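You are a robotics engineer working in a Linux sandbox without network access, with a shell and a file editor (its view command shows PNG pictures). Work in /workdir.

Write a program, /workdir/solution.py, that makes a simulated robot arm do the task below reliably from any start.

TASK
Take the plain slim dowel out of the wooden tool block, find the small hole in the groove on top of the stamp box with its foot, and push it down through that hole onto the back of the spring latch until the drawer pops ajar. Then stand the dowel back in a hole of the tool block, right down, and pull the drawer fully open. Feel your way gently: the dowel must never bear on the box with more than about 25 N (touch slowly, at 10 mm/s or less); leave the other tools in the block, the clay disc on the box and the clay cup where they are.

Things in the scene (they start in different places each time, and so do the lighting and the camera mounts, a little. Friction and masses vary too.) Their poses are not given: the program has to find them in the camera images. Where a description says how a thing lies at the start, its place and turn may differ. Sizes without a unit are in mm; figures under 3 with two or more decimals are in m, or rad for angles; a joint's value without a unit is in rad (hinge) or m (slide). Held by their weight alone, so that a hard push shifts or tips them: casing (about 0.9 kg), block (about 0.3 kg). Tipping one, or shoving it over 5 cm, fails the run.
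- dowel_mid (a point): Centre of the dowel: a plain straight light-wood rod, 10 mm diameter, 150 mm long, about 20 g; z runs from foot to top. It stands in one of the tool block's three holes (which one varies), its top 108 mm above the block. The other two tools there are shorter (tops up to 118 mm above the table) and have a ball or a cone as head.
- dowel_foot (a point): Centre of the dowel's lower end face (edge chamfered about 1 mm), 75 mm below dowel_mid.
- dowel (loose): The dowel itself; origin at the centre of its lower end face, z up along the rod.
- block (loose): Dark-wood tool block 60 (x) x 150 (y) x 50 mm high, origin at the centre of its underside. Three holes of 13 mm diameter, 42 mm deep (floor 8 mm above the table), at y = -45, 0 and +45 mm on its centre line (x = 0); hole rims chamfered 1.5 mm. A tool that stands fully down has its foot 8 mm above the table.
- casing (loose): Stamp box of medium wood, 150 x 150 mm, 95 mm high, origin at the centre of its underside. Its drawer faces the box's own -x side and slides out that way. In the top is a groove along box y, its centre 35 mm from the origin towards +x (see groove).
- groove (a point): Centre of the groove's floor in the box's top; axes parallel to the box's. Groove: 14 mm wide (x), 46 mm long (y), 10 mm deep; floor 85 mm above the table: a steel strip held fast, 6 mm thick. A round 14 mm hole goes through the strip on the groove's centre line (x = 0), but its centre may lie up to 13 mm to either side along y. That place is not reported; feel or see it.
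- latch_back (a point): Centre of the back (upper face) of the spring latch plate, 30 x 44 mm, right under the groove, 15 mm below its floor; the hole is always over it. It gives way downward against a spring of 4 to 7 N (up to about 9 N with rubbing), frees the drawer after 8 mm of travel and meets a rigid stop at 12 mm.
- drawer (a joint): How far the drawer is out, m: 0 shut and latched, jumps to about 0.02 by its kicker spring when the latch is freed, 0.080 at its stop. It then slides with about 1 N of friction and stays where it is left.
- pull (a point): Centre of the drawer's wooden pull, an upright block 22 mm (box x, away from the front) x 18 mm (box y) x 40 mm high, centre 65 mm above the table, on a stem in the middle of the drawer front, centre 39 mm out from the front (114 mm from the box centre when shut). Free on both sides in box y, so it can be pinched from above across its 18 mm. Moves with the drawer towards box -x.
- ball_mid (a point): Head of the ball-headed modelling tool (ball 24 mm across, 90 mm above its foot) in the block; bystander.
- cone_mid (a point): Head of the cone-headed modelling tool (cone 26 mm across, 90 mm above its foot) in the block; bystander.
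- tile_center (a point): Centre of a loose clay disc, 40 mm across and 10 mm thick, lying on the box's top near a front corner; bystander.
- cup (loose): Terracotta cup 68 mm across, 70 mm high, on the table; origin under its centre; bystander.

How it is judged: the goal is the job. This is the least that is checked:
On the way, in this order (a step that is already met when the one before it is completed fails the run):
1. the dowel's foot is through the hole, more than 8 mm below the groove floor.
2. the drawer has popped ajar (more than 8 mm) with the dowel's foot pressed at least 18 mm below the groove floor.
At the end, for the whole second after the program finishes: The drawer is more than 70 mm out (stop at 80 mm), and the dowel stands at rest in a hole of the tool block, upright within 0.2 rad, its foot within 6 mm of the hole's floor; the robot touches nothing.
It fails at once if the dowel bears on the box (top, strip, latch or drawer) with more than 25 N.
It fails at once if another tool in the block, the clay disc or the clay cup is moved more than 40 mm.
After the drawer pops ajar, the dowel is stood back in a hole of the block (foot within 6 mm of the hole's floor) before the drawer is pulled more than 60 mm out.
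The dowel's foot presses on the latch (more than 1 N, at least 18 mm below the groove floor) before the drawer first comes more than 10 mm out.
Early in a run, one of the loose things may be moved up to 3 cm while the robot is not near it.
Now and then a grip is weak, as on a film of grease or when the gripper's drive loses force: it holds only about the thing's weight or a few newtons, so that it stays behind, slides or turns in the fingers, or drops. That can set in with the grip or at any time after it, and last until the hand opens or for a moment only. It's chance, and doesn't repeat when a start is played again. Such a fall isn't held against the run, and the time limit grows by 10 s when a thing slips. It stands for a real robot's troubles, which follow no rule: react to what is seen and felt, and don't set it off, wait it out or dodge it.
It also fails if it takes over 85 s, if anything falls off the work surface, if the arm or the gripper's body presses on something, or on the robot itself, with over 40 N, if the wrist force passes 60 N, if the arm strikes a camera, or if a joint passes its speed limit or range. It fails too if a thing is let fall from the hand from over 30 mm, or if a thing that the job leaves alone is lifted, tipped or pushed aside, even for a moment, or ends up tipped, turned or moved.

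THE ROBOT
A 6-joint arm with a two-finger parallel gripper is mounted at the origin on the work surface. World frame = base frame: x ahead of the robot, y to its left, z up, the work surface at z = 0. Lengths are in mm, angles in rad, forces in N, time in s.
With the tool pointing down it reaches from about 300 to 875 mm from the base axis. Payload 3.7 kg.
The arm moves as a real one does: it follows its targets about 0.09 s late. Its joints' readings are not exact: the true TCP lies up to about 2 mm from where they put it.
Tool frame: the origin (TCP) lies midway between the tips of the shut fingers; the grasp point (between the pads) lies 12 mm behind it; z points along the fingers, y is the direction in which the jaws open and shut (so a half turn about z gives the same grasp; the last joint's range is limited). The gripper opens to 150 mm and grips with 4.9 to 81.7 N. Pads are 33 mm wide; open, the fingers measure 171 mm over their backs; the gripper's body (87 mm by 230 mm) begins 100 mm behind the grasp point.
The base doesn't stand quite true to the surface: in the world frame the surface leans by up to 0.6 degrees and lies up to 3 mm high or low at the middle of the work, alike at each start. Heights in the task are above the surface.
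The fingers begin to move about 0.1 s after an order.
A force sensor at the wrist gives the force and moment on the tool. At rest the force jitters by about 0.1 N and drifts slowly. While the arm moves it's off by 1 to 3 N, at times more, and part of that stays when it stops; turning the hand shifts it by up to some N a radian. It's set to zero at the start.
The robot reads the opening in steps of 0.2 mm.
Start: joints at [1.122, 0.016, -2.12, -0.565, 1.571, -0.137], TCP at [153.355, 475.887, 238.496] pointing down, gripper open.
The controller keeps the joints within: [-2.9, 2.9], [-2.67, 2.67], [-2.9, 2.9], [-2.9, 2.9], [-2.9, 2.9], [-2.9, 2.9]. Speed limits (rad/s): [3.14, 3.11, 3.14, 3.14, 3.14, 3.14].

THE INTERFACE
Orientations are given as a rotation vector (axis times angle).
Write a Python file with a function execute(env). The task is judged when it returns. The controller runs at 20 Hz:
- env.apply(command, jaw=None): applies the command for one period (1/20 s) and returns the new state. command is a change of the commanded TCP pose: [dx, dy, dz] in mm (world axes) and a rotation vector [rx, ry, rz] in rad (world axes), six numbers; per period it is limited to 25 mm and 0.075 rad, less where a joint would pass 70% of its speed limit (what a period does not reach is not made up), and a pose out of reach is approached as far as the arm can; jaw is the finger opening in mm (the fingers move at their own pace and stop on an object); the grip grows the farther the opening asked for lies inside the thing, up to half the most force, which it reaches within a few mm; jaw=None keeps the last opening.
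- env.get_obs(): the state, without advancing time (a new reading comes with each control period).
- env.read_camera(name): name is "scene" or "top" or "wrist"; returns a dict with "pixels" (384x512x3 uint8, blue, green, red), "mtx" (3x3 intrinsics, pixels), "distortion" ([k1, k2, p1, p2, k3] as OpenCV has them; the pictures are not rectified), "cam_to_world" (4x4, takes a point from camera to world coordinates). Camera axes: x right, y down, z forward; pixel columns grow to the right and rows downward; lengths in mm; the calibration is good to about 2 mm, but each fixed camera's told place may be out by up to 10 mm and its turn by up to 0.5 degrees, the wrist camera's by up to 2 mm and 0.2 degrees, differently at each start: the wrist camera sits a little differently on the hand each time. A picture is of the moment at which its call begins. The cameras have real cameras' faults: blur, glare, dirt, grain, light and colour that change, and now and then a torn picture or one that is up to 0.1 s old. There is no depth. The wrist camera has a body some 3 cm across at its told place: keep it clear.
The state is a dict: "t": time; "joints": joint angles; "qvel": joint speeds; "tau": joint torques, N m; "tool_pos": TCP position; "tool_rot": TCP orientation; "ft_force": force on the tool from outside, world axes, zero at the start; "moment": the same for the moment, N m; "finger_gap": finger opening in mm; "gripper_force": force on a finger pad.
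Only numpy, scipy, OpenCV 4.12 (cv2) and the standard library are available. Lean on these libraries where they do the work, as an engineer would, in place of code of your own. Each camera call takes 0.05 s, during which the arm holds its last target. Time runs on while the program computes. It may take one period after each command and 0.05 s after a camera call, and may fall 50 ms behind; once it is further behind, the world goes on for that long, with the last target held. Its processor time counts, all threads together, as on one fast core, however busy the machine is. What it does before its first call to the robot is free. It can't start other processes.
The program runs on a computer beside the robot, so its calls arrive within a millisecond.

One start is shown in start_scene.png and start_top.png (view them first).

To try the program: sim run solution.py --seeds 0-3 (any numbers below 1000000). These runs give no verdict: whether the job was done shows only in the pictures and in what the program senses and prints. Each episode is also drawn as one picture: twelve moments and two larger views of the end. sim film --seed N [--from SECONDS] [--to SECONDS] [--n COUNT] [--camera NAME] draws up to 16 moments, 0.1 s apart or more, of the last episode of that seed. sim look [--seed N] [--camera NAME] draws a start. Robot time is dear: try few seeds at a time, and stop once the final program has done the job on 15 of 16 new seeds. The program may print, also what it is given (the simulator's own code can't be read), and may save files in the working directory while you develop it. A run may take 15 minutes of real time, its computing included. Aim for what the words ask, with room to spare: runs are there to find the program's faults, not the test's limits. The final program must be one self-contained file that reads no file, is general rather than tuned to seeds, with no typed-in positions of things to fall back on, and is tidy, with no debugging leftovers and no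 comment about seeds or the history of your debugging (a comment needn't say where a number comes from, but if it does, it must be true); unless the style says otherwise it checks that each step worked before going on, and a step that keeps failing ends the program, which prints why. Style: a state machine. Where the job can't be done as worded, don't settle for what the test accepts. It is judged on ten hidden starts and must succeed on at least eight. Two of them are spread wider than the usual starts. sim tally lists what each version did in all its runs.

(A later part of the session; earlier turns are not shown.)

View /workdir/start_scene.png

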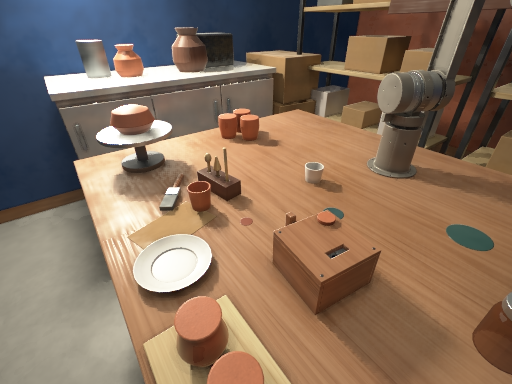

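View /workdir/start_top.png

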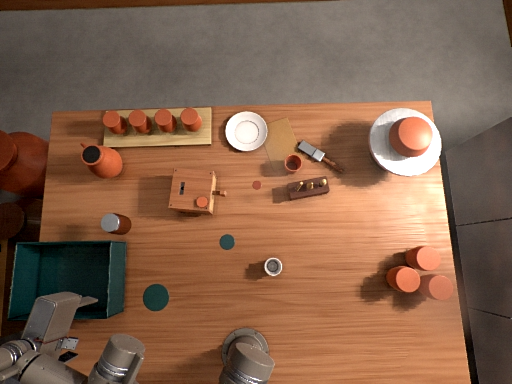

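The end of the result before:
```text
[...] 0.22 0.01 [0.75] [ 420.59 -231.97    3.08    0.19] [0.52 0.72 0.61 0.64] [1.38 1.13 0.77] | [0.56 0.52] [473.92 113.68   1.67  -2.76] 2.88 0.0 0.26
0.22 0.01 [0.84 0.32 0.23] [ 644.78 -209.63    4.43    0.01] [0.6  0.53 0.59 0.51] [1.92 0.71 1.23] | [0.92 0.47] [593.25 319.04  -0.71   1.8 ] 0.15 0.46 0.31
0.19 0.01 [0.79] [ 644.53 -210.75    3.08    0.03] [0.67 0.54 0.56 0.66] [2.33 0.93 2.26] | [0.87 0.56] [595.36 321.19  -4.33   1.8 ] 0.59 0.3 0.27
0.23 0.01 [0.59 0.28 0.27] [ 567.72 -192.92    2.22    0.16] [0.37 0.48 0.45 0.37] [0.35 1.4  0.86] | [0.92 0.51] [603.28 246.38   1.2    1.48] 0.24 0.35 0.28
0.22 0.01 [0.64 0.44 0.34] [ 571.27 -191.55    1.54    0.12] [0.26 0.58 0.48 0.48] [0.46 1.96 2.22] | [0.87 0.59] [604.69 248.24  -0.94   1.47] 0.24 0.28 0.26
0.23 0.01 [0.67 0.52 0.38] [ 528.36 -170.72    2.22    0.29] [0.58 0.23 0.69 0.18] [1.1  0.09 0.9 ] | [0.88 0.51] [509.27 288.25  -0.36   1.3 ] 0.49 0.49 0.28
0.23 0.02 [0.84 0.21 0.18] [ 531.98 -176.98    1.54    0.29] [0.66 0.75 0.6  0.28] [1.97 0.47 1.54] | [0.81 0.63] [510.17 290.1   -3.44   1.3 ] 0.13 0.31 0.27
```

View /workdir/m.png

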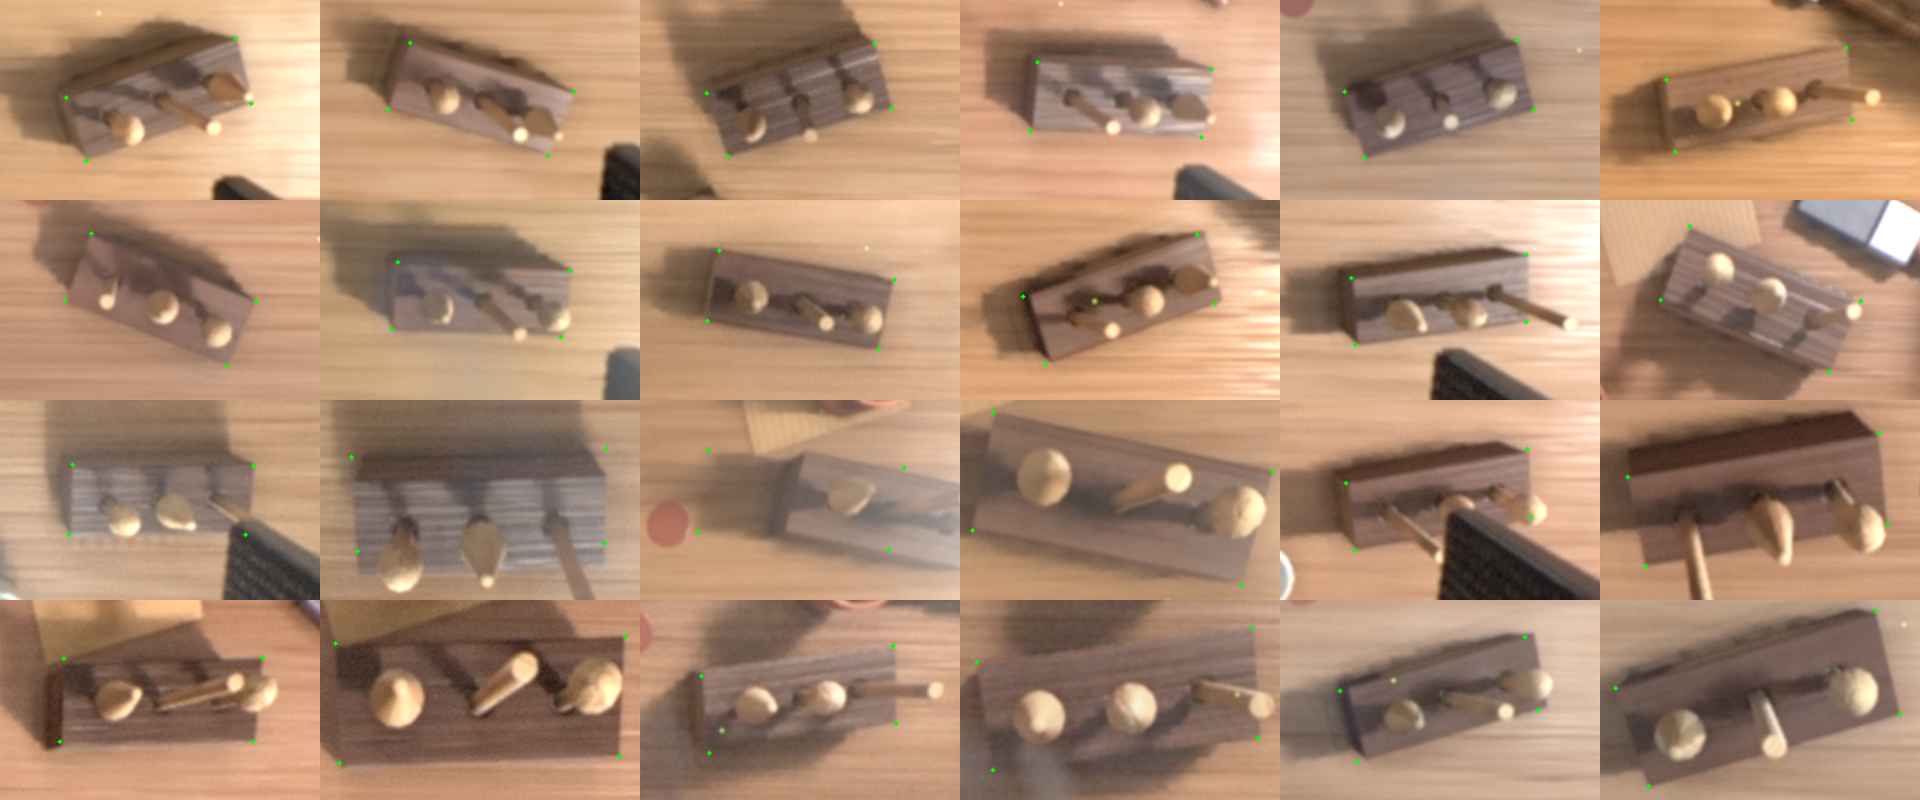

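```bash
cd /workdir; cat > arm.py <<'E'

DT = 0.05

def wrap(a):
    return (a + np.pi) % (2 * np.pi) - np.pi

def pointing_down(yaw):
    return Rot.from_euler("xz", [np.pi, yaw])

class Arm:
    def __init__(self, env):
        self.env = env
        self.obs = env.get_obs()
        self.goal, self.turn = self.pos, Rot.from_rotvec(self.obs["tool_rot"])
        shot = env.read_camera("wrist")
        self.eye = self.turn.inv().apply(np.asarray(shot["cam_to_world"])[:3, 3] - self.pos)

    pos = property(lambda self: np.array(self.obs["tool_pos"], float))
    force = property(lambda self: np.array(self.obs["ft_force"], float))
    gap = property(lambda self: self.obs["finger_gap"])

    @property
    def yaw(self):
        x = self.turn.apply([1, 0, 0])
        return np.arctan2(x[1], x[0])

    def step(self, shift=(0, 0, 0), spin=(0, 0, 0), jaw=None):
        self.obs = self.env.apply(np.r_[shift, spin].astype(float), jaw)
        self.goal, self.turn = self.goal + shift, Rot.from_rotvec(spin) * self.turn

    def wait(self, seconds, jaw=None):
        for _ in range(round(seconds / DT)):
            self.step(jaw=jaw)

    def move(self, to, yaw=None, speed=450, jaw=None, settle=0.2):
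        shift = np.asarray(to, float) - self.goal
        spin = np.zeros(3) if yaw is None else (pointing_down(yaw) * self.turn.inv()).as_rotvec()
        length = np.linalg.norm(shift)
        seconds = max(1.5 * length / speed, 1.5 * np.linalg.norm(spin) / 1.4, np.sqrt(6 * length / 1500), DT)
        s = np.linspace(0, 1, int(np.ceil(seconds / DT)) + 1)
        for share in np.diff(s * s * (3 - 2 * s)):
            self.step(shift * share, spin * share, jaw)
        self.wait(settle)

    def look(self):
        self.obs = self.env.get_obs()
        return View([self.env.read_camera("wrist") for _ in range(2)], self.obs)

    def look_down_on(self, point, height, yaw, jaw=None):
        offset = pointing_down(yaw).apply(self.eye)
        self.move(np.r_[np.asarray(point)[:2] - offset[:2], height], yaw, jaw=jaw, settle=.3)
        return self.look()
E
cat > rec.py <<'E'

_exec = execute
def execute(env):
    import pickle, glob, traceback, os
    class W:
        def __init__(s): s.log=[]; s.shots=[]
        def apply(s,c,jaw=None):
            o=env.apply(c,jaw); s.log.append(dict(o,cmd=np.array(c),jaw=jaw)); return o
        def get_obs(s): return env.get_obs()
        def read_camera(s,n):
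            o=env.get_obs(); c=env.read_camera(n); s.shots.append(dict(c,name=n,obs=o)); return c
    w=W(); np.set_printoptions(precision=2,suppress=True,linewidth=200,legacy='1.25')
    try: _exec(w)
    finally:
        fn='data/run_%03d_%d.pkl'%(len(glob.glob('data/run_*')),int(w.shots[0]['pixels'].sum())%1000)
        pickle.dump((w.log,w.shots),open(fn,'wb')); print('saved',fn)
E
cat > proto.py <<'E'

def near(a,ref,period): return ref+(a-ref+period/2)%period-period/2
def execute(env):
    A=Arm(env)
    A.move([540,230,430],0,settle=.3); v=A.look()
    g=guess_grooves(v,v.eye[:2]-[90,0],(250,380),2);box,e,w=fit_box(v,g[0][1]);print(box,e,w)
    A.move([540,-230,430],0,settle=.3); v=A.look()
    b=guess_blocks(v,v.eye[:2]-[90,0],(250,380),3,40)[0][1]
    for k in (0,1):
        v=A.look_down_on(b,200,near(b[3]+k*np.pi/2,-.4,np.pi))
        s,b=guess_blocks(v,b,(60,60),1,20)[0]; b[3]=near(b[3],0,np.pi); b,sup=fit_block(v,b); h=head_scores(v,b); print(A.obs['t'],s,b,sup,h)
    hole=place(b,0,HOLES_Y[np.argmin(h)],0)
    A.move(hole+[0,0,185],jaw=36); A.look()
    A.move(hole+[0,0,80],speed=150); A.look(); print('f',A.force)
    A.wait(.7,jaw=0); print('grip',A.force,A.gap,A.obs['gripper_force']); A.look()
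    A.move(hole+[0,0,130],speed=100); A.look()
    A.move(hole+[0,0,210],speed=200); A.look(); env.read_camera('scene')
    yaw=near(box[3]+np.pi/2,0,np.pi)
    v=A.look_down_on(place(box,35,0,0),200,yaw)
    g=guess_grooves(v,place(box,35,0,0),(50,50),1);box,e,w=fit_box(v,g[0][1]);print(A.obs['t'],box,e,w)
    ys=span(14,.5); gg=span(5,1); m=np.hypot(gg[:,None],gg)<5.5
    y=ys[np.argmin([v.plan(box,35+gg,gg+y,85,v.log[...,1].copy())[m].mean() for y in ys])];print('hole',y)
    A.move(place(box,35,y,72+105)); A.look()
    f0=A.force
    for i in range(120):
        A.step((0,0,-.4))
        if (A.force-f0)[2]>11 or A.goal[2]-box[2]-72<56: break
    print('stop',A.pos[2]-box[2]-72,A.force-f0)
    A.step((0,0,2));A.look()
    A.move(place(box,35,y,200),speed=100); A.look()
    A.look_down_on(place(box,35,0,0),200,yaw)
    A.look_down_on(place(box,-120,0,0),200,yaw)
    v=A.look_down_on(b,200,near(b[3]+np.pi/2,-.4,np.pi))
    s,b2=guess_blocks(v,b,(60,60),1,20)[0]; b2[3]=near(b2[3],0,np.pi); b2,sup=fit_block(v,b2);print(b2,sup)
    A.move(hole+[0,0,200]);A.move(hole+[0,0,128]);f0=A.force;A.look()
    for i in range(60):
        A.step((0,0,-.4 if i<25 else -1.2))
        if (A.force-f0)[2]>5 or A.goal[2]-hole[2]<80: break
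    print('stop',A.pos[2]-hole[2],A.force-f0)
    A.wait(.5,jaw=36);A.move(hole+[0,0,200])
    A.look_down_on(place(box,-120,0,0),160,near(box[3],-1.5,np.pi),jaw=60)
E
cat vis.py arm.py proto.py rec.py > dev.py; sim run dev.py --seeds 1-2;  sim run dev.py --seeds 14
```

```text
seed 1: ran (37.73 s, 0.08 s of it while the program computed)
  peaks (forces smoothed over 0.04 s; joint_speed as a share of its limit): {'wrist_N': 5.39, 'joint_speed': 0.52}
  printed:
    [477.71 317.91  -3.57   1.88] 0.4523839745237505 0.20323221
    5.5833 0.9434453 [ 430.51 -176.4     1.43    0.04] [0.64 0.7  0.7  0.62] [1.12 2.55 2.81]
    7.6333 0.97481847 [ 430.26 -174.9     1.43    0.04] [0.66 0.74 0.7  0.64] [0.91 2.37 2.77]
    f [-2.56  2.41 -0.24]
    grip [-2.46  2.5  -0.35] 9.804 6.061404123902321
    15.2333 [479.44 315.43   0.77   1.88] 0.2620402811463283 0.44962016
    hole -4.5
    stop 58.62464356886886 [0.58 0.18 5.7 ]
    [ 430.26 -174.65    1.43    0.04] [0.68 0.73 0.68 0.62]
    stop 82.0159329808199 [-0.26 -0.    0.56]
    saved data/run_001_650.pkl
seed 2: ran (36.34 s, 0.09 s of it while the program computed)
  peaks (forces smoothed over 0.04 s; joint_speed as a share of its limit): {'wrist_N': 11.78, 'joint_speed': 0.49}
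  printed:
    [623.65 248.84  -3.24   1.28] 0.16389361845949071 0.2663257
    5.4917 0.8939655 [ 628.24 -227.54    1.43   -0.19] [0.68 0.69 0.42 0.73] [1.84 0.26 1.46]
    7.5917 0.8987987 [ 626.58 -222.76    1.43   -0.19] [0.67 0.72 0.42 0.73] [1.75 0.2  1.6 ]
    f [-1.33  0.37  0.03]
    grip [-1.28  0.24 -0.3 ] 9.116000000000001 40.807650592178106
    14.7917 [621.72 249.58   0.17   1.27] 0.05588427038925103 0.54970264
    hole 2.5
    stop 61.81549858435096 [-2.13  0.6  11.22]
    [ 623.49 -221.98    2.84   -0.19] [0.68 0.73 0.36 0.73]
    stop 82.01354527913286 [ 0.14 -0.29 -0.11]
    saved data/run_000_889.pkl
seed 1 drawn, picture: /workdir/pics/film_37_1.png
seed 2 drawn, picture: /workdir/pics/film_37_2.png
2 run
seed 14: ran (36.18 s, 0.08 s of it while the program computed)
  peaks (forces smoothed over 0.04 s; joint_speed as a share of its limit): {'wrist_N': 12.56, 'joint_speed': 0.49}
  printed:
    [566.53  65.37  -2.86   1.81] 0.7049333983389239 0.16911496
    5.5833 0.9006252 [ 498.76 -365.15    1.43   -0.03] [0.72 0.67 0.55 0.55] [1.01 1.83 0.32]
    7.7333 0.85952854 [ 496.53 -361.91    2.85   -0.04] [0.69 0.69 0.52 0.53] [0.74 1.96 0.65]
    f [-0.31  0.42  0.1 ]
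    grip [ 0.47  0.42 -0.28] 9.116000000000001 40.82291856408119
    14.9833 [568.88  66.69  -0.18   1.81] 0.29398191234615717 0.42680645
    hole 4.0
    stop 63.320884869328864 [-4.67  2.08 12.74]
    [ 496.28 -361.66    2.85   -0.03] [0.7  0.66 0.55 0.55]
    stop 82.0219799787335 [-0.15 -0.16  0.05]
    saved data/run_002_434.pkl
seed 14 drawn, picture: /workdir/pics/film_38_14.png
1 run
```

```bash
cd /workdir; cat > show.py <<'E'
from mont import *;import pickle,sys,glob
f=glob.glob('data/run_%03d_*'%int(sys.argv[1]))[0]
log,shots=pickle.load(open(f,'rb'));I=[];last=-1
for s in shots[1:]:
    if s['obs']['t']-last>.16 or s['name']!='wrist':
        im=s['pixels'].copy();im=np.clip(im*(130/np.median(im[:300,:,1])),0,255).astype('u1');cv2.putText(im,'%.1f'%s['obs']['t'],(5,20),0,.6,(255,255,255));I.append(im[:330,96:456] if s['name']=='wrist' else cv2.resize(im,(360,330)));cv2.putText(I[-1],'%.1f'%s['obs']['t'],(5,20),0,.6,(255,255,255))
    last=s['obs']['t']
mont(I,5,sys.argv[2])
E
python3 show.py 1 m.png; python3 show.py 2 m2.png
```

View /workdir/m.png

View /workdir/m2.png

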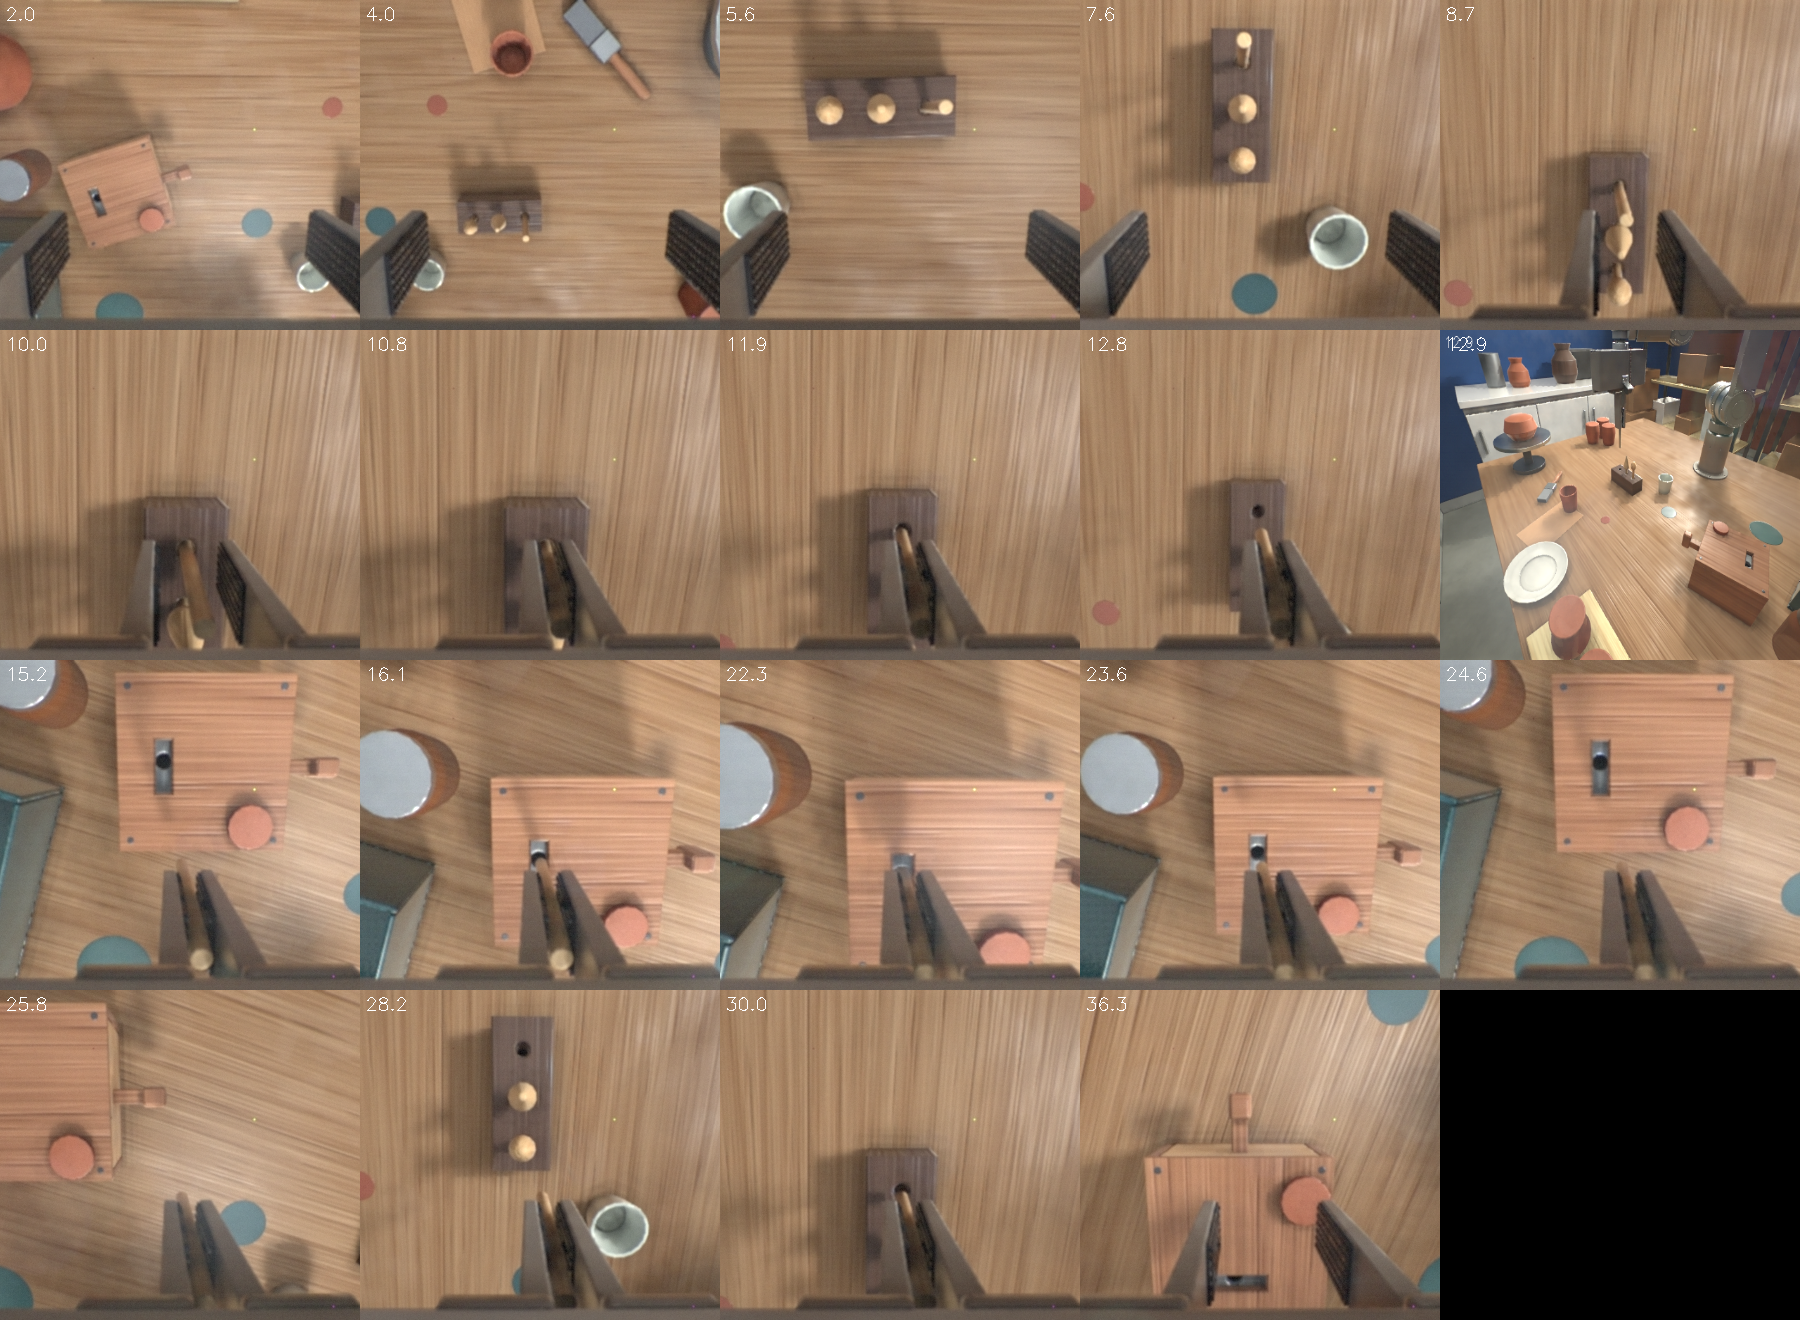

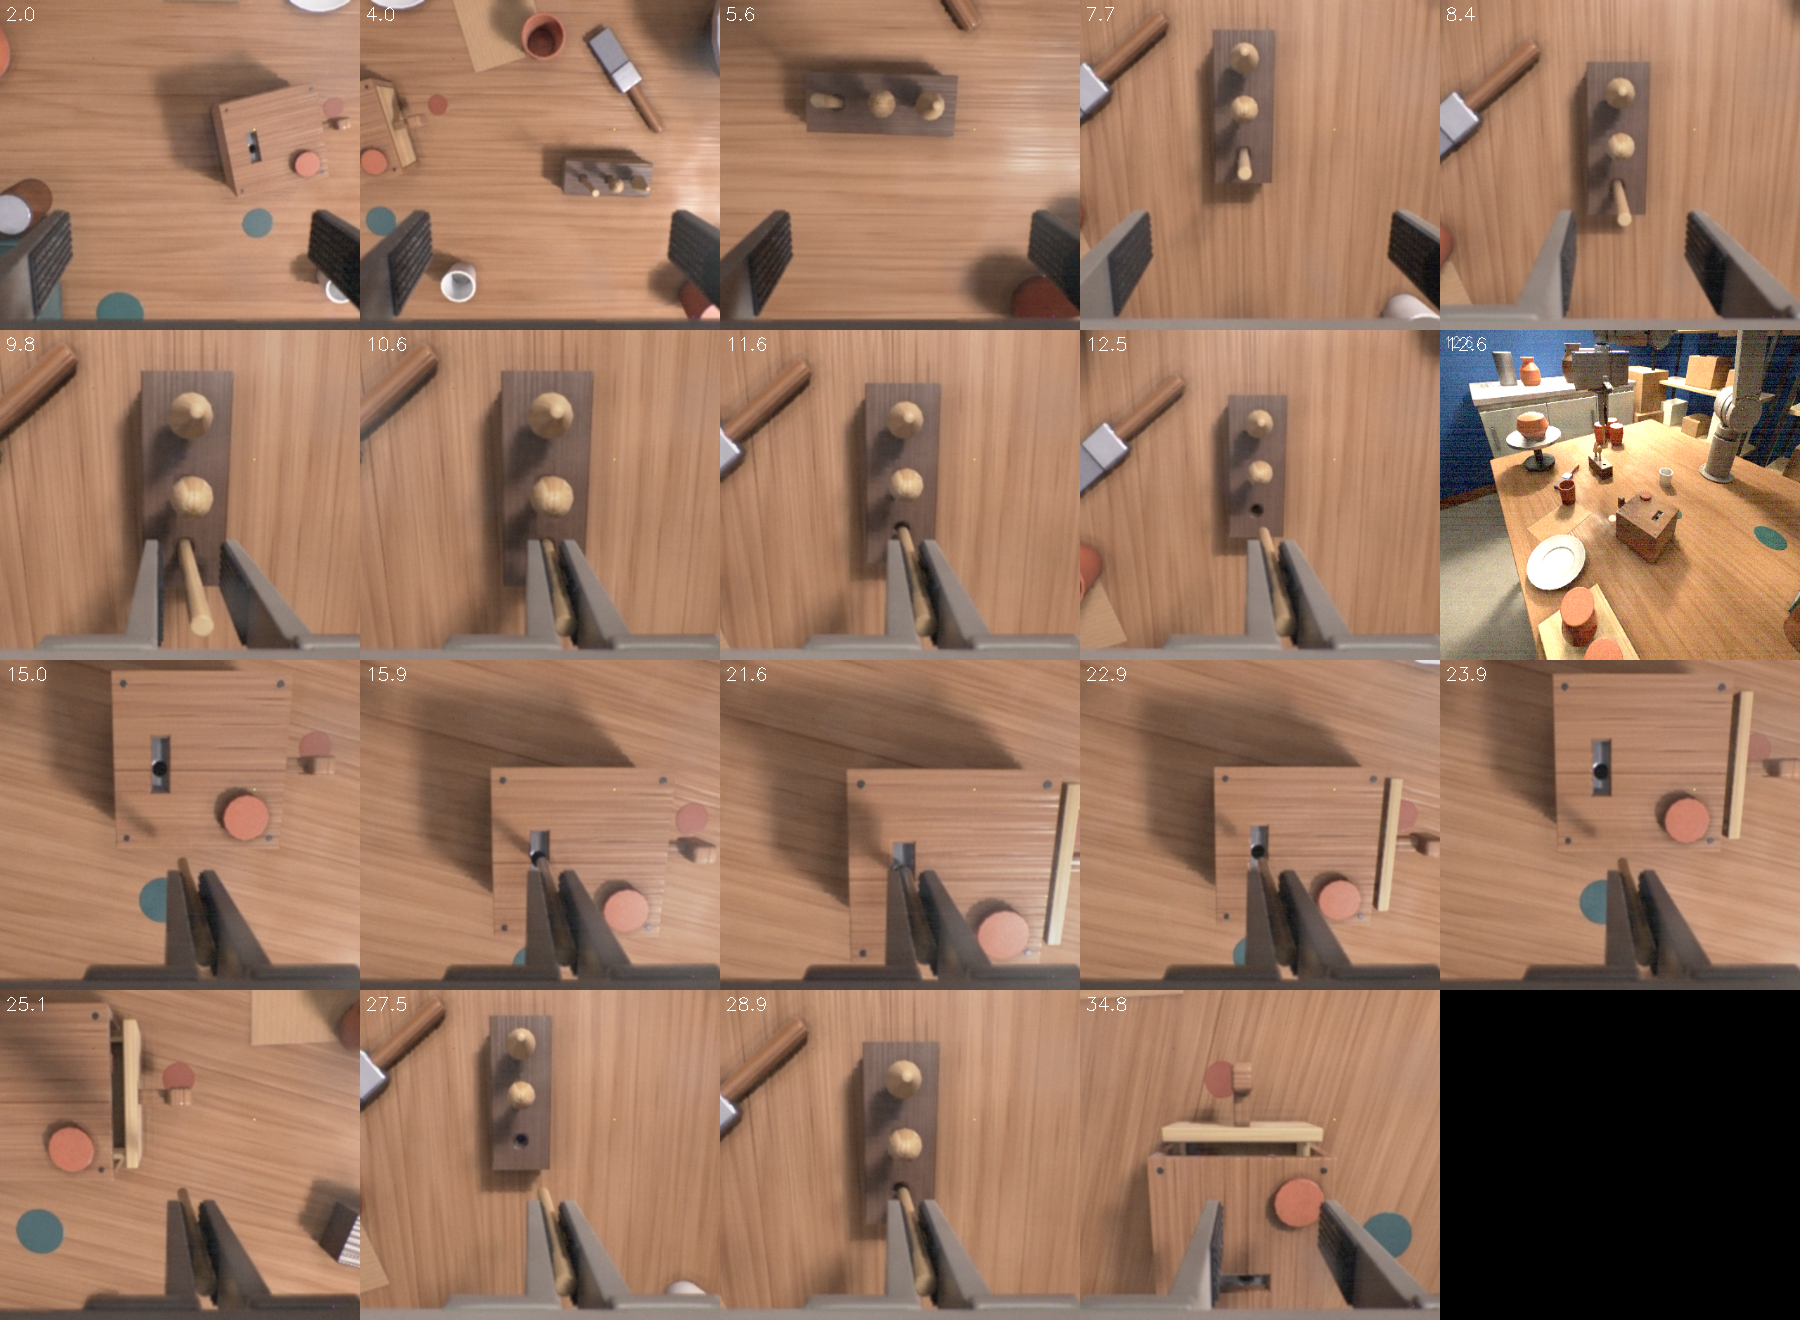

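```bash
cd /workdir; cat > tr.py <<'E'
import pickle,sys,glob,numpy as np
np.set_printoptions(precision=2,suppress=True,linewidth=200,floatmode='fixed',sign=' ')
log,shots=pickle.load(open(glob.glob('data/run_%03d_*'%int(sys.argv[1]))[0],'rb'))
for o in log[::int(sys.argv[4]) if len(sys.argv)>4 else 1]:
    if float(sys.argv[2])<=o['t']<=float(sys.argv[3]): print('%.2f'%o['t'],o['tool_pos'],o['cmd'][:3],o['ft_force'],o['moment'],'%.1f %.1f'%(o['finger_gap'],o['gripper_force']),o['jaw'])
E
python3 tr.py 2 7.7 12 2; echo; python3 tr.py 2 16 22 2; echo; python3 tr.py 1 10 11 ; python3 tr.py 1 20.3 23 2; echo; python3 tr.py 0 19 21.8 2; python3 -c "import matplotlib"
```

```text
7.88 [ 484.86 -285.57  200.79] [ 0.59 -1.32 -0.52] [-0.23  0.65 -0.04] [-0.03  0.03  0.02] 150.0 0.0 36
7.98 [ 486.05 -287.93  199.61] [ 2.22 -4.93 -1.95] [ 0.55  1.68  0.04] [ 0.06  0.06  0.02] 146.2 0.0 36
8.08 [ 490.42 -297.33  196.26] [ 2.54 -5.65 -2.23] [-0.12  1.22  0.60] [-0.00  0.00  0.01] 130.9 0.0 36
8.18 [ 495.27 -308.93  191.13] [ 1.57 -3.49 -1.38] [ 0.90  1.17 -0.77] [-0.08 -0.03  0.02] 113.3 0.0 36
8.28 [ 497.91 -316.05  187.31] [ 0.00  0.00  0.00] [ 0.47 -0.25 -0.07] [-0.13 -0.04  0.01] 95.8 0.0 None
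8.38 [ 498.20 -316.96  186.91] [ 0.00  0.00  0.00] [-0.53  0.57 -0.02] [-0.04  0.02  0.01] 78.1 0.0 None
8.58 [ 498.43 -317.14  188.53] [-0.00  0.00 -0.69] [ 0.13  0.63 -0.10] [-0.04  0.00  0.03] 42.8 0.0 None
8.68 [ 498.76 -317.32  188.18] [-0.00  0.00 -3.14] [ 0.25  0.56  0.67] [-0.03  0.01  0.02] 36.8 0.0 None
8.78 [ 499.11 -317.34  182.95] [-0.00  0.00 -5.05] [-0.08  0.37  1.06] [-0.03 -0.00  0.01] 36.1 0.0 None
8.88 [ 498.75 -316.89  171.95] [-0.00  0.00 -6.41] [ 0.38  0.34  0.43] [-0.04  0.02  0.02] 35.9 0.0 None
8.98 [ 498.50 -316.66  158.64] [-0.00  0.00 -7.22] [ 0.83  0.72  0.06] [-0.04 -0.01  0.01] 35.9 0.0 None
9.08 [ 498.40 -316.57  144.09] [-0.00  0.00 -7.49] [-0.37  1.24 -0.69] [-0.04  0.01 -0.00] 35.9 0.0 None
9.18 [ 498.26 -316.46  128.93] [-0.00  0.00 -7.22] [-0.28  0.76  0.23] [-0.03  0.01  0.01] 35.9 0.0 None
9.28 [ 498.09 -316.32  114.25] [-0.00  0.00 -6.41] [-0.46  0.81  0.23] [-0.04  0.01  0.01] 35.9 0.0 None
9.38 [ 497.92 -316.19  101.15] [-0.00  0.00 -5.05] [-0.44  0.21 -1.38] [-0.05  0.01  0.01] 35.9 0.0 None
9.48 [ 497.76 -316.05   90.74] [-0.00  0.00 -3.14] [-0.06  0.90 -0.25] [-0.05  0.01  0.01] 35.9 0.0 None
9.58 [ 497.75 -316.05   84.35] [-0.00  0.00 -0.69] [-0.37  0.55 -0.64] [-0.04  0.00  0.01] 35.9 0.0 None
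9.68 [ 498.01 -316.26   82.85] [ 0.00  0.00  0.00] [ 0.21  0.47 -0.09] [-0.05 -0.01  0.01] 35.9 0.0 None
9.78 [ 498.23 -316.35   83.04] [ 0.00  0.00  0.00] [-0.31  0.42  0.10] [-0.04 -0.00  0.01] 35.9 0.0 None
9.98 [ 498.28 -316.32   83.11] [ 0.00  0.00  0.00] [-0.27  0.58  0.10] [-0.03 -0.00  0.01] 35.9 0.0 0
10.08 [ 498.33 -316.35   83.27] [ 0.00  0.00  0.00] [ 0.04  0.47  0.00] [-0.04 -0.00  0.01] 25.1 0.0 0
10.18 [ 498.34 -316.36   83.34] [ 0.00  0.00  0.00] [-0.11  0.50 -0.15] [-0.04 -0.02  0.02] 9.3 41.2 0
10.28 [ 498.37 -316.35   83.35] [ 0.00  0.00  0.00] [ 0.45  0.41 -0.22] [-0.06 -0.13  0.02] 9.1 40.8 0
10.38 [ 498.37 -316.35   83.36] [ 0.00  0.00  0.00] [ 0.40  0.29 -0.37] [-0.04 -0.14  0.00] 9.1 40.8 0
10.48 [ 498.37 -316.35   83.36] [ 0.00  0.00  0.00] [ 0.45  0.48 -0.28] [-0.05 -0.11  0.01] 9.1 40.8 0
10.58 [ 498.37 -316.35   83.37] [ 0.00  0.00  0.00] [ 0.47  0.42 -0.28] [-0.04 -0.13  0.01] 9.1 40.8 0
10.78 [ 498.56 -316.51   83.87] [-0.00  0.00  1.79] [-0.12  0.69 -0.52] [-0.04  0.01  0.02] 9.1 40.8 None
10.88 [ 498.32 -316.27   86.72] [-0.00  0.00  3.57] [ 0.82  1.03 -1.03] [-0.06 -0.14  0.01] 9.1 40.8 None
10.98 [ 498.38 -316.31   93.88] [-0.00  0.00  4.64] [ 0.46  1.12 -0.96] [-0.04  0.01  0.02] 9.1 40.8 None
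11.08 [ 498.64 -316.52  103.75] [-0.00  0.00  4.99] [ 0.34 -0.07  0.28] [-0.04  0.03 -0.01] 9.1 40.8 None
11.18 [ 498.89 -316.72  114.23] [-0.00  0.00  4.64] [ 0.12  0.20 -0.00] [-0.04  0.00  0.01] 9.1 40.8 None
11.28 [ 499.02 -316.82  123.74] [-0.00  0.00  3.57] [ 0.37  0.13 -0.15] [-0.03  0.01  0.01] 9.1 40.8 None
11.38 [ 499.04 -316.84  130.81] [-0.00  0.00  1.79] [-0.18  0.38  0.21] [-0.04  0.01  0.01] 9.1 40.8 None
11.48 [ 499.02 -316.83  134.21] [ 0.00  0.00  0.00] [ 0.11  0.36  0.10] [-0.04  0.01  0.02] 9.1 40.8 None
11.58 [ 498.73 -316.60  134.17] [ 0.00  0.00  0.00] [ 0.21  0.47 -0.27] [-0.03  0.01  0.01] 9.1 40.8 None
11.78 [ 498.65 -316.53  134.08] [-0.00  0.00  1.57] [ 0.35  0.13 -0.00] [-0.05 -0.00 -0.00] 9.1 40.8 None
11.88 [ 497.22 -315.38  134.87] [-0.00  0.00  6.57] [ 0.17  1.33 -2.50] [-0.04  0.02  0.02] 9.1 40.8 None
11.98 [ 496.93 -315.14  146.30] [-0.00  0.00  9.35] [-0.12  0.16 -0.93] [-0.05  0.02  0.01] 9.1 40.8 None

16.03 [ 557.02  100.00  177.76] [ 0.00  0.00 -0.40] [-0.49  0.47 -0.34] [-0.03 -0.01 -0.00] 9.1 40.8 None
16.13 [ 557.12  100.01  177.77] [ 0.00  0.00 -0.40] [-0.29  0.46 -0.50] [-0.02 -0.00  0.01] 9.1 40.8 None
16.23 [ 557.14  100.01  177.36] [ 0.00  0.00 -0.40] [-0.18  0.16 -0.14] [-0.02 -0.00  0.00] 9.1 40.8 None
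16.33 [ 557.02  100.07  176.16] [ 0.00  0.00 -0.40] [-0.16  0.13 -0.47] [-0.01 -0.00  0.00] 9.1 40.8 None
16.43 [ 556.90  100.15  174.90] [ 0.00  0.00 -0.40] [ 0.12 -0.10 -0.37] [-0.01 -0.01  0.01] 9.1 40.8 None
16.53 [ 556.86  100.20  173.85] [ 0.00  0.00 -0.40] [-0.30  0.26 -0.44] [-0.02 -0.01 -0.00] 9.1 40.8 None
16.63 [ 556.85  100.22  172.95] [ 0.00  0.00 -0.40] [ 0.10  0.61 -0.47] [-0.01 -0.02 -0.01] 9.1 40.8 None
16.73 [ 556.84  100.23  172.10] [ 0.00  0.00 -0.40] [ 0.05  0.29 -0.14] [-0.01 -0.00  0.02] 9.1 40.8 None
16.83 [ 556.89  100.26  171.33] [ 0.00  0.00 -0.40] [-0.50  0.56  0.78] [ 0.12  0.05 -0.01] 9.1 40.8 None
16.93 [ 556.84  100.34  170.50] [ 0.00  0.00 -0.40] [-0.04  0.89  0.29] [ 0.28  0.07  0.00] 9.1 40.8 None
17.03 [ 556.79  100.38  169.64] [ 0.00  0.00 -0.40] [-0.41  1.43  0.18] [ 0.32  0.08  0.00] 9.1 40.8 None
17.13 [ 556.82  100.39  168.87] [ 0.00  0.00 -0.40] [-0.57  1.28  0.19] [ 0.38  0.09  0.01] 9.1 40.8 None
17.23 [ 556.81  100.40  168.05] [ 0.00  0.00 -0.40] [-0.51  1.86 -0.04] [ 0.44  0.10 -0.00] 9.1 40.8 None
17.33 [ 556.80  100.40  167.25] [ 0.00  0.00 -0.40] [-0.56  2.19 -0.09] [ 0.47  0.12  0.00] 9.1 40.8 None
17.43 [ 556.81  100.41  166.45] [ 0.00  0.00 -0.40] [-0.57  2.13  0.53] [ 0.51  0.13 -0.01] 9.1 40.8 None
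17.53 [ 556.81  100.41  165.66] [ 0.00  0.00 -0.40] [-0.51  1.85  0.24] [ 0.55  0.14 -0.01] 9.1 40.8 None
17.63 [ 556.81  100.41  164.86] [ 0.00  0.00 -0.40] [-0.68  2.01  0.18] [ 0.56  0.14  0.00] 9.1 40.8 None
17.73 [ 556.81  100.41  164.05] [ 0.00  0.00 -0.40] [-0.69  2.59  0.11] [ 0.58  0.13 -0.00] 9.1 40.8 None
17.83 [ 556.81  100.42  163.25] [ 0.00  0.00 -0.40] [-1.04  2.35  0.35] [ 0.60  0.15 -0.01] 9.1 40.8 None
17.93 [ 556.81  100.42  162.45] [ 0.00  0.00 -0.40] [-0.95  2.28  0.26] [ 0.62  0.16 -0.01] 9.1 40.8 None
18.03 [ 556.81  100.42  161.65] [ 0.00  0.00 -0.40] [-0.61  2.21  0.06] [ 0.64  0.15 -0.01] 9.1 40.8 None
18.13 [ 556.80  100.42  160.85] [ 0.00  0.00 -0.40] [-0.52  2.33  0.30] [ 0.66  0.17 -0.01] 9.1 40.8 None
18.23 [ 556.79  100.43  160.04] [ 0.00  0.00 -0.40] [-0.61  2.33  0.23] [ 0.68  0.18 -0.01] 9.1 40.8 None
18.33 [ 556.79  100.43  159.23] [ 0.00  0.00 -0.40] [-1.01  2.30  0.13] [ 0.67  0.22  0.00] 9.1 40.8 None
18.43 [ 556.78  100.41  158.42] [ 0.00  0.00 -0.40] [-0.87  2.42  0.25] [ 0.73  0.26  0.00] 9.1 40.8 None
18.53 [ 556.77  100.40  157.62] [ 0.00  0.00 -0.40] [-0.77  2.72  0.35] [ 0.77  0.28 -0.00] 9.1 40.8 None
18.63 [ 556.78  100.39  156.82] [ 0.00  0.00 -0.40] [-0.82  3.06  0.37] [ 0.79  0.28 -0.01] 9.1 40.8 None
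18.73 [ 556.78  100.39  156.02] [ 0.00  0.00 -0.40] [-1.07  2.99  0.55] [ 0.83  0.31 -0.01] 9.1 40.8 None
18.83 [ 556.78  100.38  155.23] [ 0.00  0.00 -0.40] [-1.26  2.98  0.40] [ 0.85  0.34  0.01] 9.1 40.8 None
18.93 [ 556.78  100.38  154.43] [ 0.00  0.00 -0.40] [-1.14  3.09  0.31] [ 0.89  0.36 -0.01] 9.1 40.8 None
19.03 [ 556.78  100.38  153.63] [ 0.00  0.00 -0.40] [-1.33  3.04  0.30] [ 0.91  0.36  0.01] 9.1 40.8 None
19.13 [ 556.80  100.33  152.84] [ 0.00  0.00 -0.40] [-1.33  2.95  0.48] [ 0.81  0.34  0.01] 9.1 40.8 None
19.23 [ 556.83  100.22  152.05] [ 0.00  0.00 -0.40] [-1.05  2.74  0.34] [ 0.78  0.32 -0.00] 9.1 40.8 None
19.33 [ 556.82  100.23  151.24] [ 0.00  0.00 -0.40] [-1.11  2.90  0.47] [ 0.80  0.32  0.01] 9.1 40.8 None
19.43 [ 556.82  100.23  150.44] [ 0.00  0.00 -0.40] [-1.13  3.12  0.67] [ 0.83  0.33  0.01] 9.1 40.8 None
19.53 [ 556.81  100.23  149.64] [ 0.00  0.00 -0.40] [-1.30  3.12  0.57] [ 0.85  0.34  0.01] 9.1 40.8 None
19.63 [ 556.81  100.24  148.85] [ 0.00  0.00 -0.40] [-1.46  3.37  0.52] [ 0.90  0.37 -0.00] 9.1 40.8 None
19.73 [ 556.81  100.24  148.04] [ 0.00  0.00 -0.40] [-1.31  3.33  0.57] [ 0.92  0.37  0.01] 9.1 40.8 None
19.83 [ 556.95  100.27  147.39] [ 0.00  0.00 -0.40] [-2.37  3.25  4.44] [ 0.88  0.64  0.00] 9.1 40.8 None
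19.93 [ 557.32  100.34  147.11] [ 0.00  0.00 -0.40] [-3.13  3.28  5.43] [ 0.89  0.93  0.00] 9.1 40.8 None
20.03 [ 557.31  100.34  146.37] [ 0.00  0.00 -0.40] [-3.19  3.50  5.59] [ 0.89  0.94 -0.00] 9.1 40.8 None
20.13 [ 557.33  100.35  145.59] [ 0.00  0.00 -0.40] [-3.35  3.33  6.02] [ 0.90  0.97  0.01] 9.1 40.8 None
20.23 [ 557.35  100.36  144.82] [ 0.00  0.00 -0.40] [-3.32  3.09  6.25] [ 0.91  1.03 -0.01] 9.1 40.8 None
20.33 [ 557.37  100.38  144.05] [ 0.00  0.00 -0.40] [-3.58  3.20  6.49] [ 0.93  1.06  0.01] 9.1 40.8 None
20.43 [ 557.39  100.39  143.29] [ 0.00  0.00 -0.40] [-3.80  3.32  6.54] [ 0.93  1.09  0.01] 9.1 40.9 None
20.53 [ 557.40  100.40  142.51] [ 0.00  0.00 -0.40] [-3.79  3.35  6.78] [ 0.93  1.11  0.02] 9.1 40.9 None
20.63 [ 557.41  100.41  141.73] [ 0.00  0.00 -0.40] [-3.82  3.27  7.11] [ 0.95  1.15  0.01] 9.1 40.9 None
20.73 [ 557.42  100.42  140.94] [ 0.00  0.00 -0.40] [-3.65  3.86  6.98] [ 0.95  1.16  0.01] 9.1 40.9 None
20.83 [ 557.43  100.42  140.15] [ 0.00  0.00 -0.40] [-4.10  3.79  7.14] [ 0.96  1.17  0.00] 9.1 40.9 None
20.93 [ 557.42  100.43  139.35] [ 0.00  0.00 -0.40] [-3.69  3.58  6.18] [ 0.97  1.08  0.01] 9.1 40.8 None
21.03 [ 557.49  100.21  138.55] [ 0.00  0.00 -0.40] [-1.73  1.29  5.80] [ 0.32  0.57 -0.02] 9.1 40.8 None
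21.13 [ 557.61  100.11  137.83] [ 0.00  0.00 -0.40] [-2.66  2.37  6.28] [ 0.58  0.80  0.01] 9.1 40.8 None
21.23 [ 557.62  100.11  137.05] [ 0.00  0.00 -0.40] [-3.04  2.48  6.64] [ 0.58  0.83 -0.00] 9.1 40.8 None
21.33 [ 557.64  100.12  136.28] [ 0.00  0.00 -0.40] [-2.79  2.31  6.77] [ 0.59  0.87 -0.01] 9.1 40.8 None
21.43 [ 557.66  100.12  135.51] [ 0.00  0.00 -0.40] [-2.86  2.48  6.97] [ 0.62  0.91  0.00] 9.1 40.8 None
21.53 [ 558.04  100.16  135.15] [ 0.00  0.00 -0.40] [-5.14  2.47 12.36] [ 0.70  1.54 -0.00] 9.1 40.9 None
21.73 [ 557.66  100.15  135.24] [ 0.00  0.00  0.47] [-1.32  2.45  7.02] [ 0.57  0.46 -0.02] 9.1 40.8 None
21.83 [ 557.29  100.10  135.78] [ 0.00  0.00  2.14] [ 0.14  2.05  4.86] [ 0.47 -0.05 -0.00] 9.1 40.8 None
21.93 [ 557.13  100.01  139.41] [ 0.00  0.00  3.42] [ 0.91  1.76  3.99] [ 0.47 -0.20 -0.01] 9.1 40.8 None

10.03 [ 431.96 -219.18   81.65] [ 0.00  0.00  0.00] [-2.56  2.41 -0.24] [-0.03  0.02 -0.06] 35.9 0.0 None
10.18 [ 432.08 -219.23   81.94] [ 0.00  0.00  0.00] [-2.46  2.58  0.07] [-0.03  0.02 -0.05] 35.9 0.0 0
10.23 [ 432.10 -219.23   81.98] [ 0.00  0.00  0.00] [-2.48  2.38 -0.01] [-0.02  0.00 -0.04] 35.9 0.0 0
10.28 [ 432.10 -219.23   82.00] [ 0.00  0.00  0.00] [-2.37  2.38 -0.22] [-0.02  0.02 -0.05] 32.2 0.0 0
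10.33 [ 432.11 -219.23   82.00] [ 0.00  0.00  0.00] [-2.44  2.44 -0.25] [-0.01  0.01 -0.05] 25.1 0.0 0
10.38 [ 432.10 -219.23   82.00] [ 0.00  0.00  0.00] [-2.37  2.38 -0.16] [-0.01  0.00 -0.04] 16.9 0.0 0
10.43 [ 432.11 -219.22   82.00] [ 0.00  0.00  0.00] [-2.18  2.73  0.07] [ 0.03  0.01 -0.04] 9.3 41.2 0
10.48 [ 432.11 -219.22   82.00] [ 0.00  0.00  0.00] [-2.43  2.46 -0.18] [-0.02  0.02 -0.04] 9.1 40.9 0
10.53 [ 432.11 -219.22   82.00] [ 0.00  0.00  0.00] [-2.30  2.45 -0.41] [-0.03  0.02 -0.05] 9.1 40.8 0
10.58 [ 432.11 -219.22   82.00] [ 0.00  0.00  0.00] [-2.36  2.43 -0.27] [-0.00  0.01 -0.05] 9.1 40.8 0
10.63 [ 432.12 -219.22   82.00] [ 0.00  0.00  0.00] [-2.39  2.50 -0.13] [-0.02  0.02 -0.04] 9.3 17.2 0
10.68 [ 432.11 -219.22   82.00] [ 0.00  0.00  0.00] [-2.52  2.49 -0.01] [-0.01  0.03 -0.04] 9.6 6.9 0
10.73 [ 432.12 -219.22   82.00] [ 0.00  0.00  0.00] [-2.41  2.50  0.00] [-0.02  0.02 -0.05] 9.8 6.2 0
10.78 [ 432.12 -219.22   82.00] [ 0.00  0.00  0.00] [-2.41  2.65 -0.12] [-0.02  0.03 -0.05] 9.8 6.1 0
10.83 [ 432.13 -219.23   82.01] [ 0.00  0.00  0.00] [-2.46  2.50 -0.35] [-0.01  0.02 -0.04] 9.8 6.1 0
10.98 [ 432.23 -219.30   82.11] [-0.00  0.00  0.64] [-2.44  2.56 -0.49] [-0.01  0.01 -0.04] 9.8 6.1 None
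20.33 [ 473.57  350.71  146.33] [ 0.00  0.00 -0.40] [-1.57 -0.24  0.28] [-0.03  0.01 -0.00] 9.8 6.1 None
20.43 [ 473.59  350.72  145.58] [ 0.00  0.00 -0.40] [-1.38  0.02  0.08] [-0.02  0.00 -0.00] 9.8 6.1 None
20.53 [ 473.53  350.69  144.70] [ 0.00  0.00 -0.40] [-1.37 -0.19  0.69] [-0.03  0.01  0.00] 9.8 6.1 None
20.63 [ 473.50  350.67  143.85] [ 0.00  0.00 -0.40] [-1.49 -0.61  0.67] [-0.02 -0.01  0.00] 9.8 6.1 None
20.73 [ 473.48  350.66  143.02] [ 0.00  0.00 -0.40] [-1.60 -0.49  0.97] [-0.01  0.00 -0.01] 9.8 6.1 None
20.83 [ 473.48  350.66  142.21] [ 0.00  0.00 -0.40] [-1.66 -0.68  0.81] [-0.02 -0.01 -0.01] 9.8 6.1 None
20.93 [ 473.47  350.65  141.41] [ 0.00  0.00 -0.40] [-1.56 -0.46  0.52] [-0.02  0.01 -0.02] 9.8 6.1 None
21.03 [ 473.47  350.65  140.60] [ 0.00  0.00 -0.40] [-1.55 -0.19  0.55] [-0.02 -0.02 -0.01] 9.8 6.1 None
21.13 [ 473.46  350.65  139.79] [ 0.00  0.00 -0.40] [-1.58 -0.23  0.50] [-0.01  0.02  0.00] 9.8 6.1 None
21.23 [ 473.46  350.65  139.00] [ 0.00  0.00 -0.40] [-1.51 -0.26  0.38] [-0.01  0.00  0.01] 9.8 6.1 None
21.33 [ 473.46  350.65  138.20] [ 0.00  0.00 -0.40] [-1.44 -0.04  0.63] [-0.02 -0.00 -0.01] 9.8 6.1 None
21.43 [ 473.46  350.65  137.40] [ 0.00  0.00 -0.40] [-1.54 -0.16  0.78] [-0.02  0.00 -0.01] 9.8 6.1 None
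21.53 [ 473.46  350.65  136.59] [ 0.00  0.00 -0.40] [-1.73 -0.00  0.87] [-0.01 -0.00 -0.01] 9.8 6.1 None
21.63 [ 473.83  350.86  136.30] [ 0.00  0.00 -0.40] [-2.27 -0.90  4.59] [-0.22  0.27  0.01] 9.1 40.9 None
21.73 [ 473.86  350.88  135.63] [ 0.00  0.00 -0.40] [-2.31 -0.84  4.94] [-0.17  0.26 -0.01] 9.1 40.8 None
21.83 [ 473.82  350.86  134.73] [ 0.00  0.00 -0.40] [-1.85 -0.32  5.16] [-0.13  0.16  0.00] 9.1 40.9 None
21.93 [ 473.80  350.86  133.84] [ 0.00  0.00 -0.40] [-1.88 -0.16  4.88] [-0.06  0.08  0.01] 9.1 40.9 None
22.03 [ 473.77  350.85  132.99] [ 0.00  0.00 -0.40] [-1.61 -0.04  4.80] [-0.02  0.01  0.01] 9.1 40.9 None
22.13 [ 473.78  350.85  132.18] [ 0.00  0.00 -0.40] [-1.51  0.00  5.10] [-0.01  0.02  0.01] 9.1 40.9 None
22.23 [ 473.78  350.86  131.40] [ 0.00  0.00 -0.40] [-1.41 -0.26  5.44] [-0.03  0.04 -0.01] 9.1 40.9 None
22.43 [ 473.15  350.50  131.22] [ 0.00  0.00  0.45] [-0.68  0.22  3.62] [ 0.12 -0.25  0.01] 9.1 40.9 None
22.53 [ 472.86  350.33  132.16] [ 0.00  0.00  2.06] [-0.90  0.29  2.92] [ 0.10 -0.23 -0.01] 9.1 40.9 None
22.63 [ 472.65  350.21  136.00] [ 0.00  0.00  3.32] [-1.25 -0.36  1.82] [ 0.03 -0.16  0.01] 9.1 40.9 None
22.73 [ 472.37  350.06  142.51] [ 0.00  0.00  4.21] [-1.44 -0.93 -0.60] [-0.02  0.02 -0.01] 9.1 40.9 None
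22.83 [ 472.83  350.32  151.67] [ 0.00  0.00  4.75] [-1.34  0.15 -0.03] [-0.01  0.00 -0.00] 9.1 40.9 None
22.93 [ 473.27  350.58  161.88] [ 0.00  0.00  4.92] [-1.05  0.30  0.45] [ 0.00 -0.01  0.00] 9.1 40.9 None

19.04 [ 629.68  284.39  152.33] [ 0.00  0.00 -0.40] [-1.29  1.83  0.20] [ 0.66  0.09 -0.02] 9.1 40.8 None
19.14 [ 629.69  284.39  151.54] [ 0.00  0.00 -0.40] [-1.27  1.78  0.13] [ 0.67  0.10 -0.01] 9.1 40.8 None
19.24 [ 629.70  284.39  150.75] [ 0.00  0.00 -0.40] [-1.37  1.67  0.45] [ 0.67  0.11  0.01] 9.1 40.8 None
19.34 [ 629.70  284.39  149.96] [ 0.00  0.00 -0.40] [-1.20  1.79  0.30] [ 0.67  0.11 -0.02] 9.1 40.8 None
19.44 [ 629.71  284.37  149.16] [ 0.00  0.00 -0.40] [-1.01  1.77 -0.03] [ 0.67  0.12 -0.00] 9.1 40.8 None
19.54 [ 629.72  284.37  148.37] [ 0.00  0.00 -0.40] [-1.26  2.04  0.08] [ 0.67  0.12 -0.01] 9.1 40.8 None
19.64 [ 629.73  284.38  147.58] [ 0.00  0.00 -0.40] [-1.43  1.79  0.13] [ 0.67  0.14 -0.00] 9.1 40.8 None
19.74 [ 629.73  284.38  146.78] [ 0.00  0.00 -0.40] [-1.51  1.86  0.24] [ 0.71  0.14 -0.00] 9.1 40.8 None
19.84 [ 629.92  284.43  146.23] [ 0.00  0.00 -0.40] [-2.44  1.10  3.90] [ 0.52  0.45 -0.01] 9.1 40.8 None
19.94 [ 630.28  284.55  146.08] [ 0.00  0.00 -0.40] [-2.15  1.52  4.42] [ 0.49  0.44 -0.00] 9.1 40.8 None
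20.04 [ 630.28  284.56  145.31] [ 0.00  0.00 -0.40] [-2.06  1.59  4.59] [ 0.59  0.35 -0.00] 9.1 40.8 None
20.14 [ 630.20  284.54  144.30] [ 0.00  0.00 -0.40] [-1.58  1.83  4.85] [ 0.66  0.23 -0.02] 9.1 40.8 None
20.24 [ 630.15  284.52  143.36] [ 0.00  0.00 -0.40] [-1.53  1.96  4.83] [ 0.71  0.16 -0.00] 9.1 40.8 None
20.34 [ 630.17  284.53  142.56] [ 0.00  0.00 -0.40] [-1.56  1.52  5.21] [ 0.68  0.20 -0.02] 9.1 40.8 None
20.44 [ 630.18  284.53  141.79] [ 0.00  0.00 -0.40] [-1.66  1.78  5.65] [ 0.65  0.23 -0.01] 9.1 40.8 None
20.54 [ 630.20  284.54  141.03] [ 0.00  0.00 -0.40] [-1.60  1.64  5.35] [ 0.65  0.26 -0.00] 9.1 40.8 None
20.64 [ 630.22  284.54  140.26] [ 0.00  0.00 -0.40] [-1.79  1.86  5.77] [ 0.65  0.27  0.00] 9.1 40.8 None
20.74 [ 630.23  284.55  139.49] [ 0.00  0.00 -0.40] [-1.95  1.79  6.11] [ 0.65  0.29 -0.01] 9.1 40.8 None
20.84 [ 630.25  284.56  138.73] [ 0.00  0.00 -0.40] [-2.09  1.58  6.14] [ 0.65  0.33 -0.01] 9.1 40.8 None
20.94 [ 630.23  284.56  137.92] [ 0.00  0.00 -0.40] [-1.96  1.92  5.85] [ 0.71  0.25 -0.01] 9.1 40.8 None
21.04 [ 630.25  284.39  137.05] [ 0.00  0.00 -0.40] [-1.64  1.92  6.05] [ 0.53  0.24  0.01] 9.1 40.8 None
21.14 [ 630.26  284.40  136.27] [ 0.00  0.00 -0.40] [-1.89  1.52  5.95] [ 0.49  0.28 -0.01] 9.1 40.8 None
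21.24 [ 630.28  284.40  135.51] [ 0.00  0.00 -0.40] [-2.21  1.64  6.23] [ 0.48  0.31 -0.01] 9.1 40.8 None
21.34 [ 630.30  284.41  134.74] [ 0.00  0.00 -0.40] [-2.07  1.38  6.49] [ 0.48  0.34 -0.01] 9.1 40.8 None
21.44 [ 630.37  284.43  134.06] [ 0.00  0.00 -0.40] [-2.56  0.98  8.86] [ 0.41  0.53 -0.00] 9.1 40.8 None
21.54 [ 630.88  284.51  133.98] [ 0.00  0.00 -0.40] [-3.05  0.34 11.11] [ 0.15  0.66 -0.01] 9.1 40.8 None
21.74 [ 630.74  284.43  134.01] [-0.00 -0.00  0.44] [-1.57  0.98  9.61] [ 0.38  0.19  0.00] 9.1 40.8 None
Traceback (most recent call last):
  File "<string>", line 1, in <module>
    import matplotlib
ModuleNotFoundError: No module named 'matplotlib'
```

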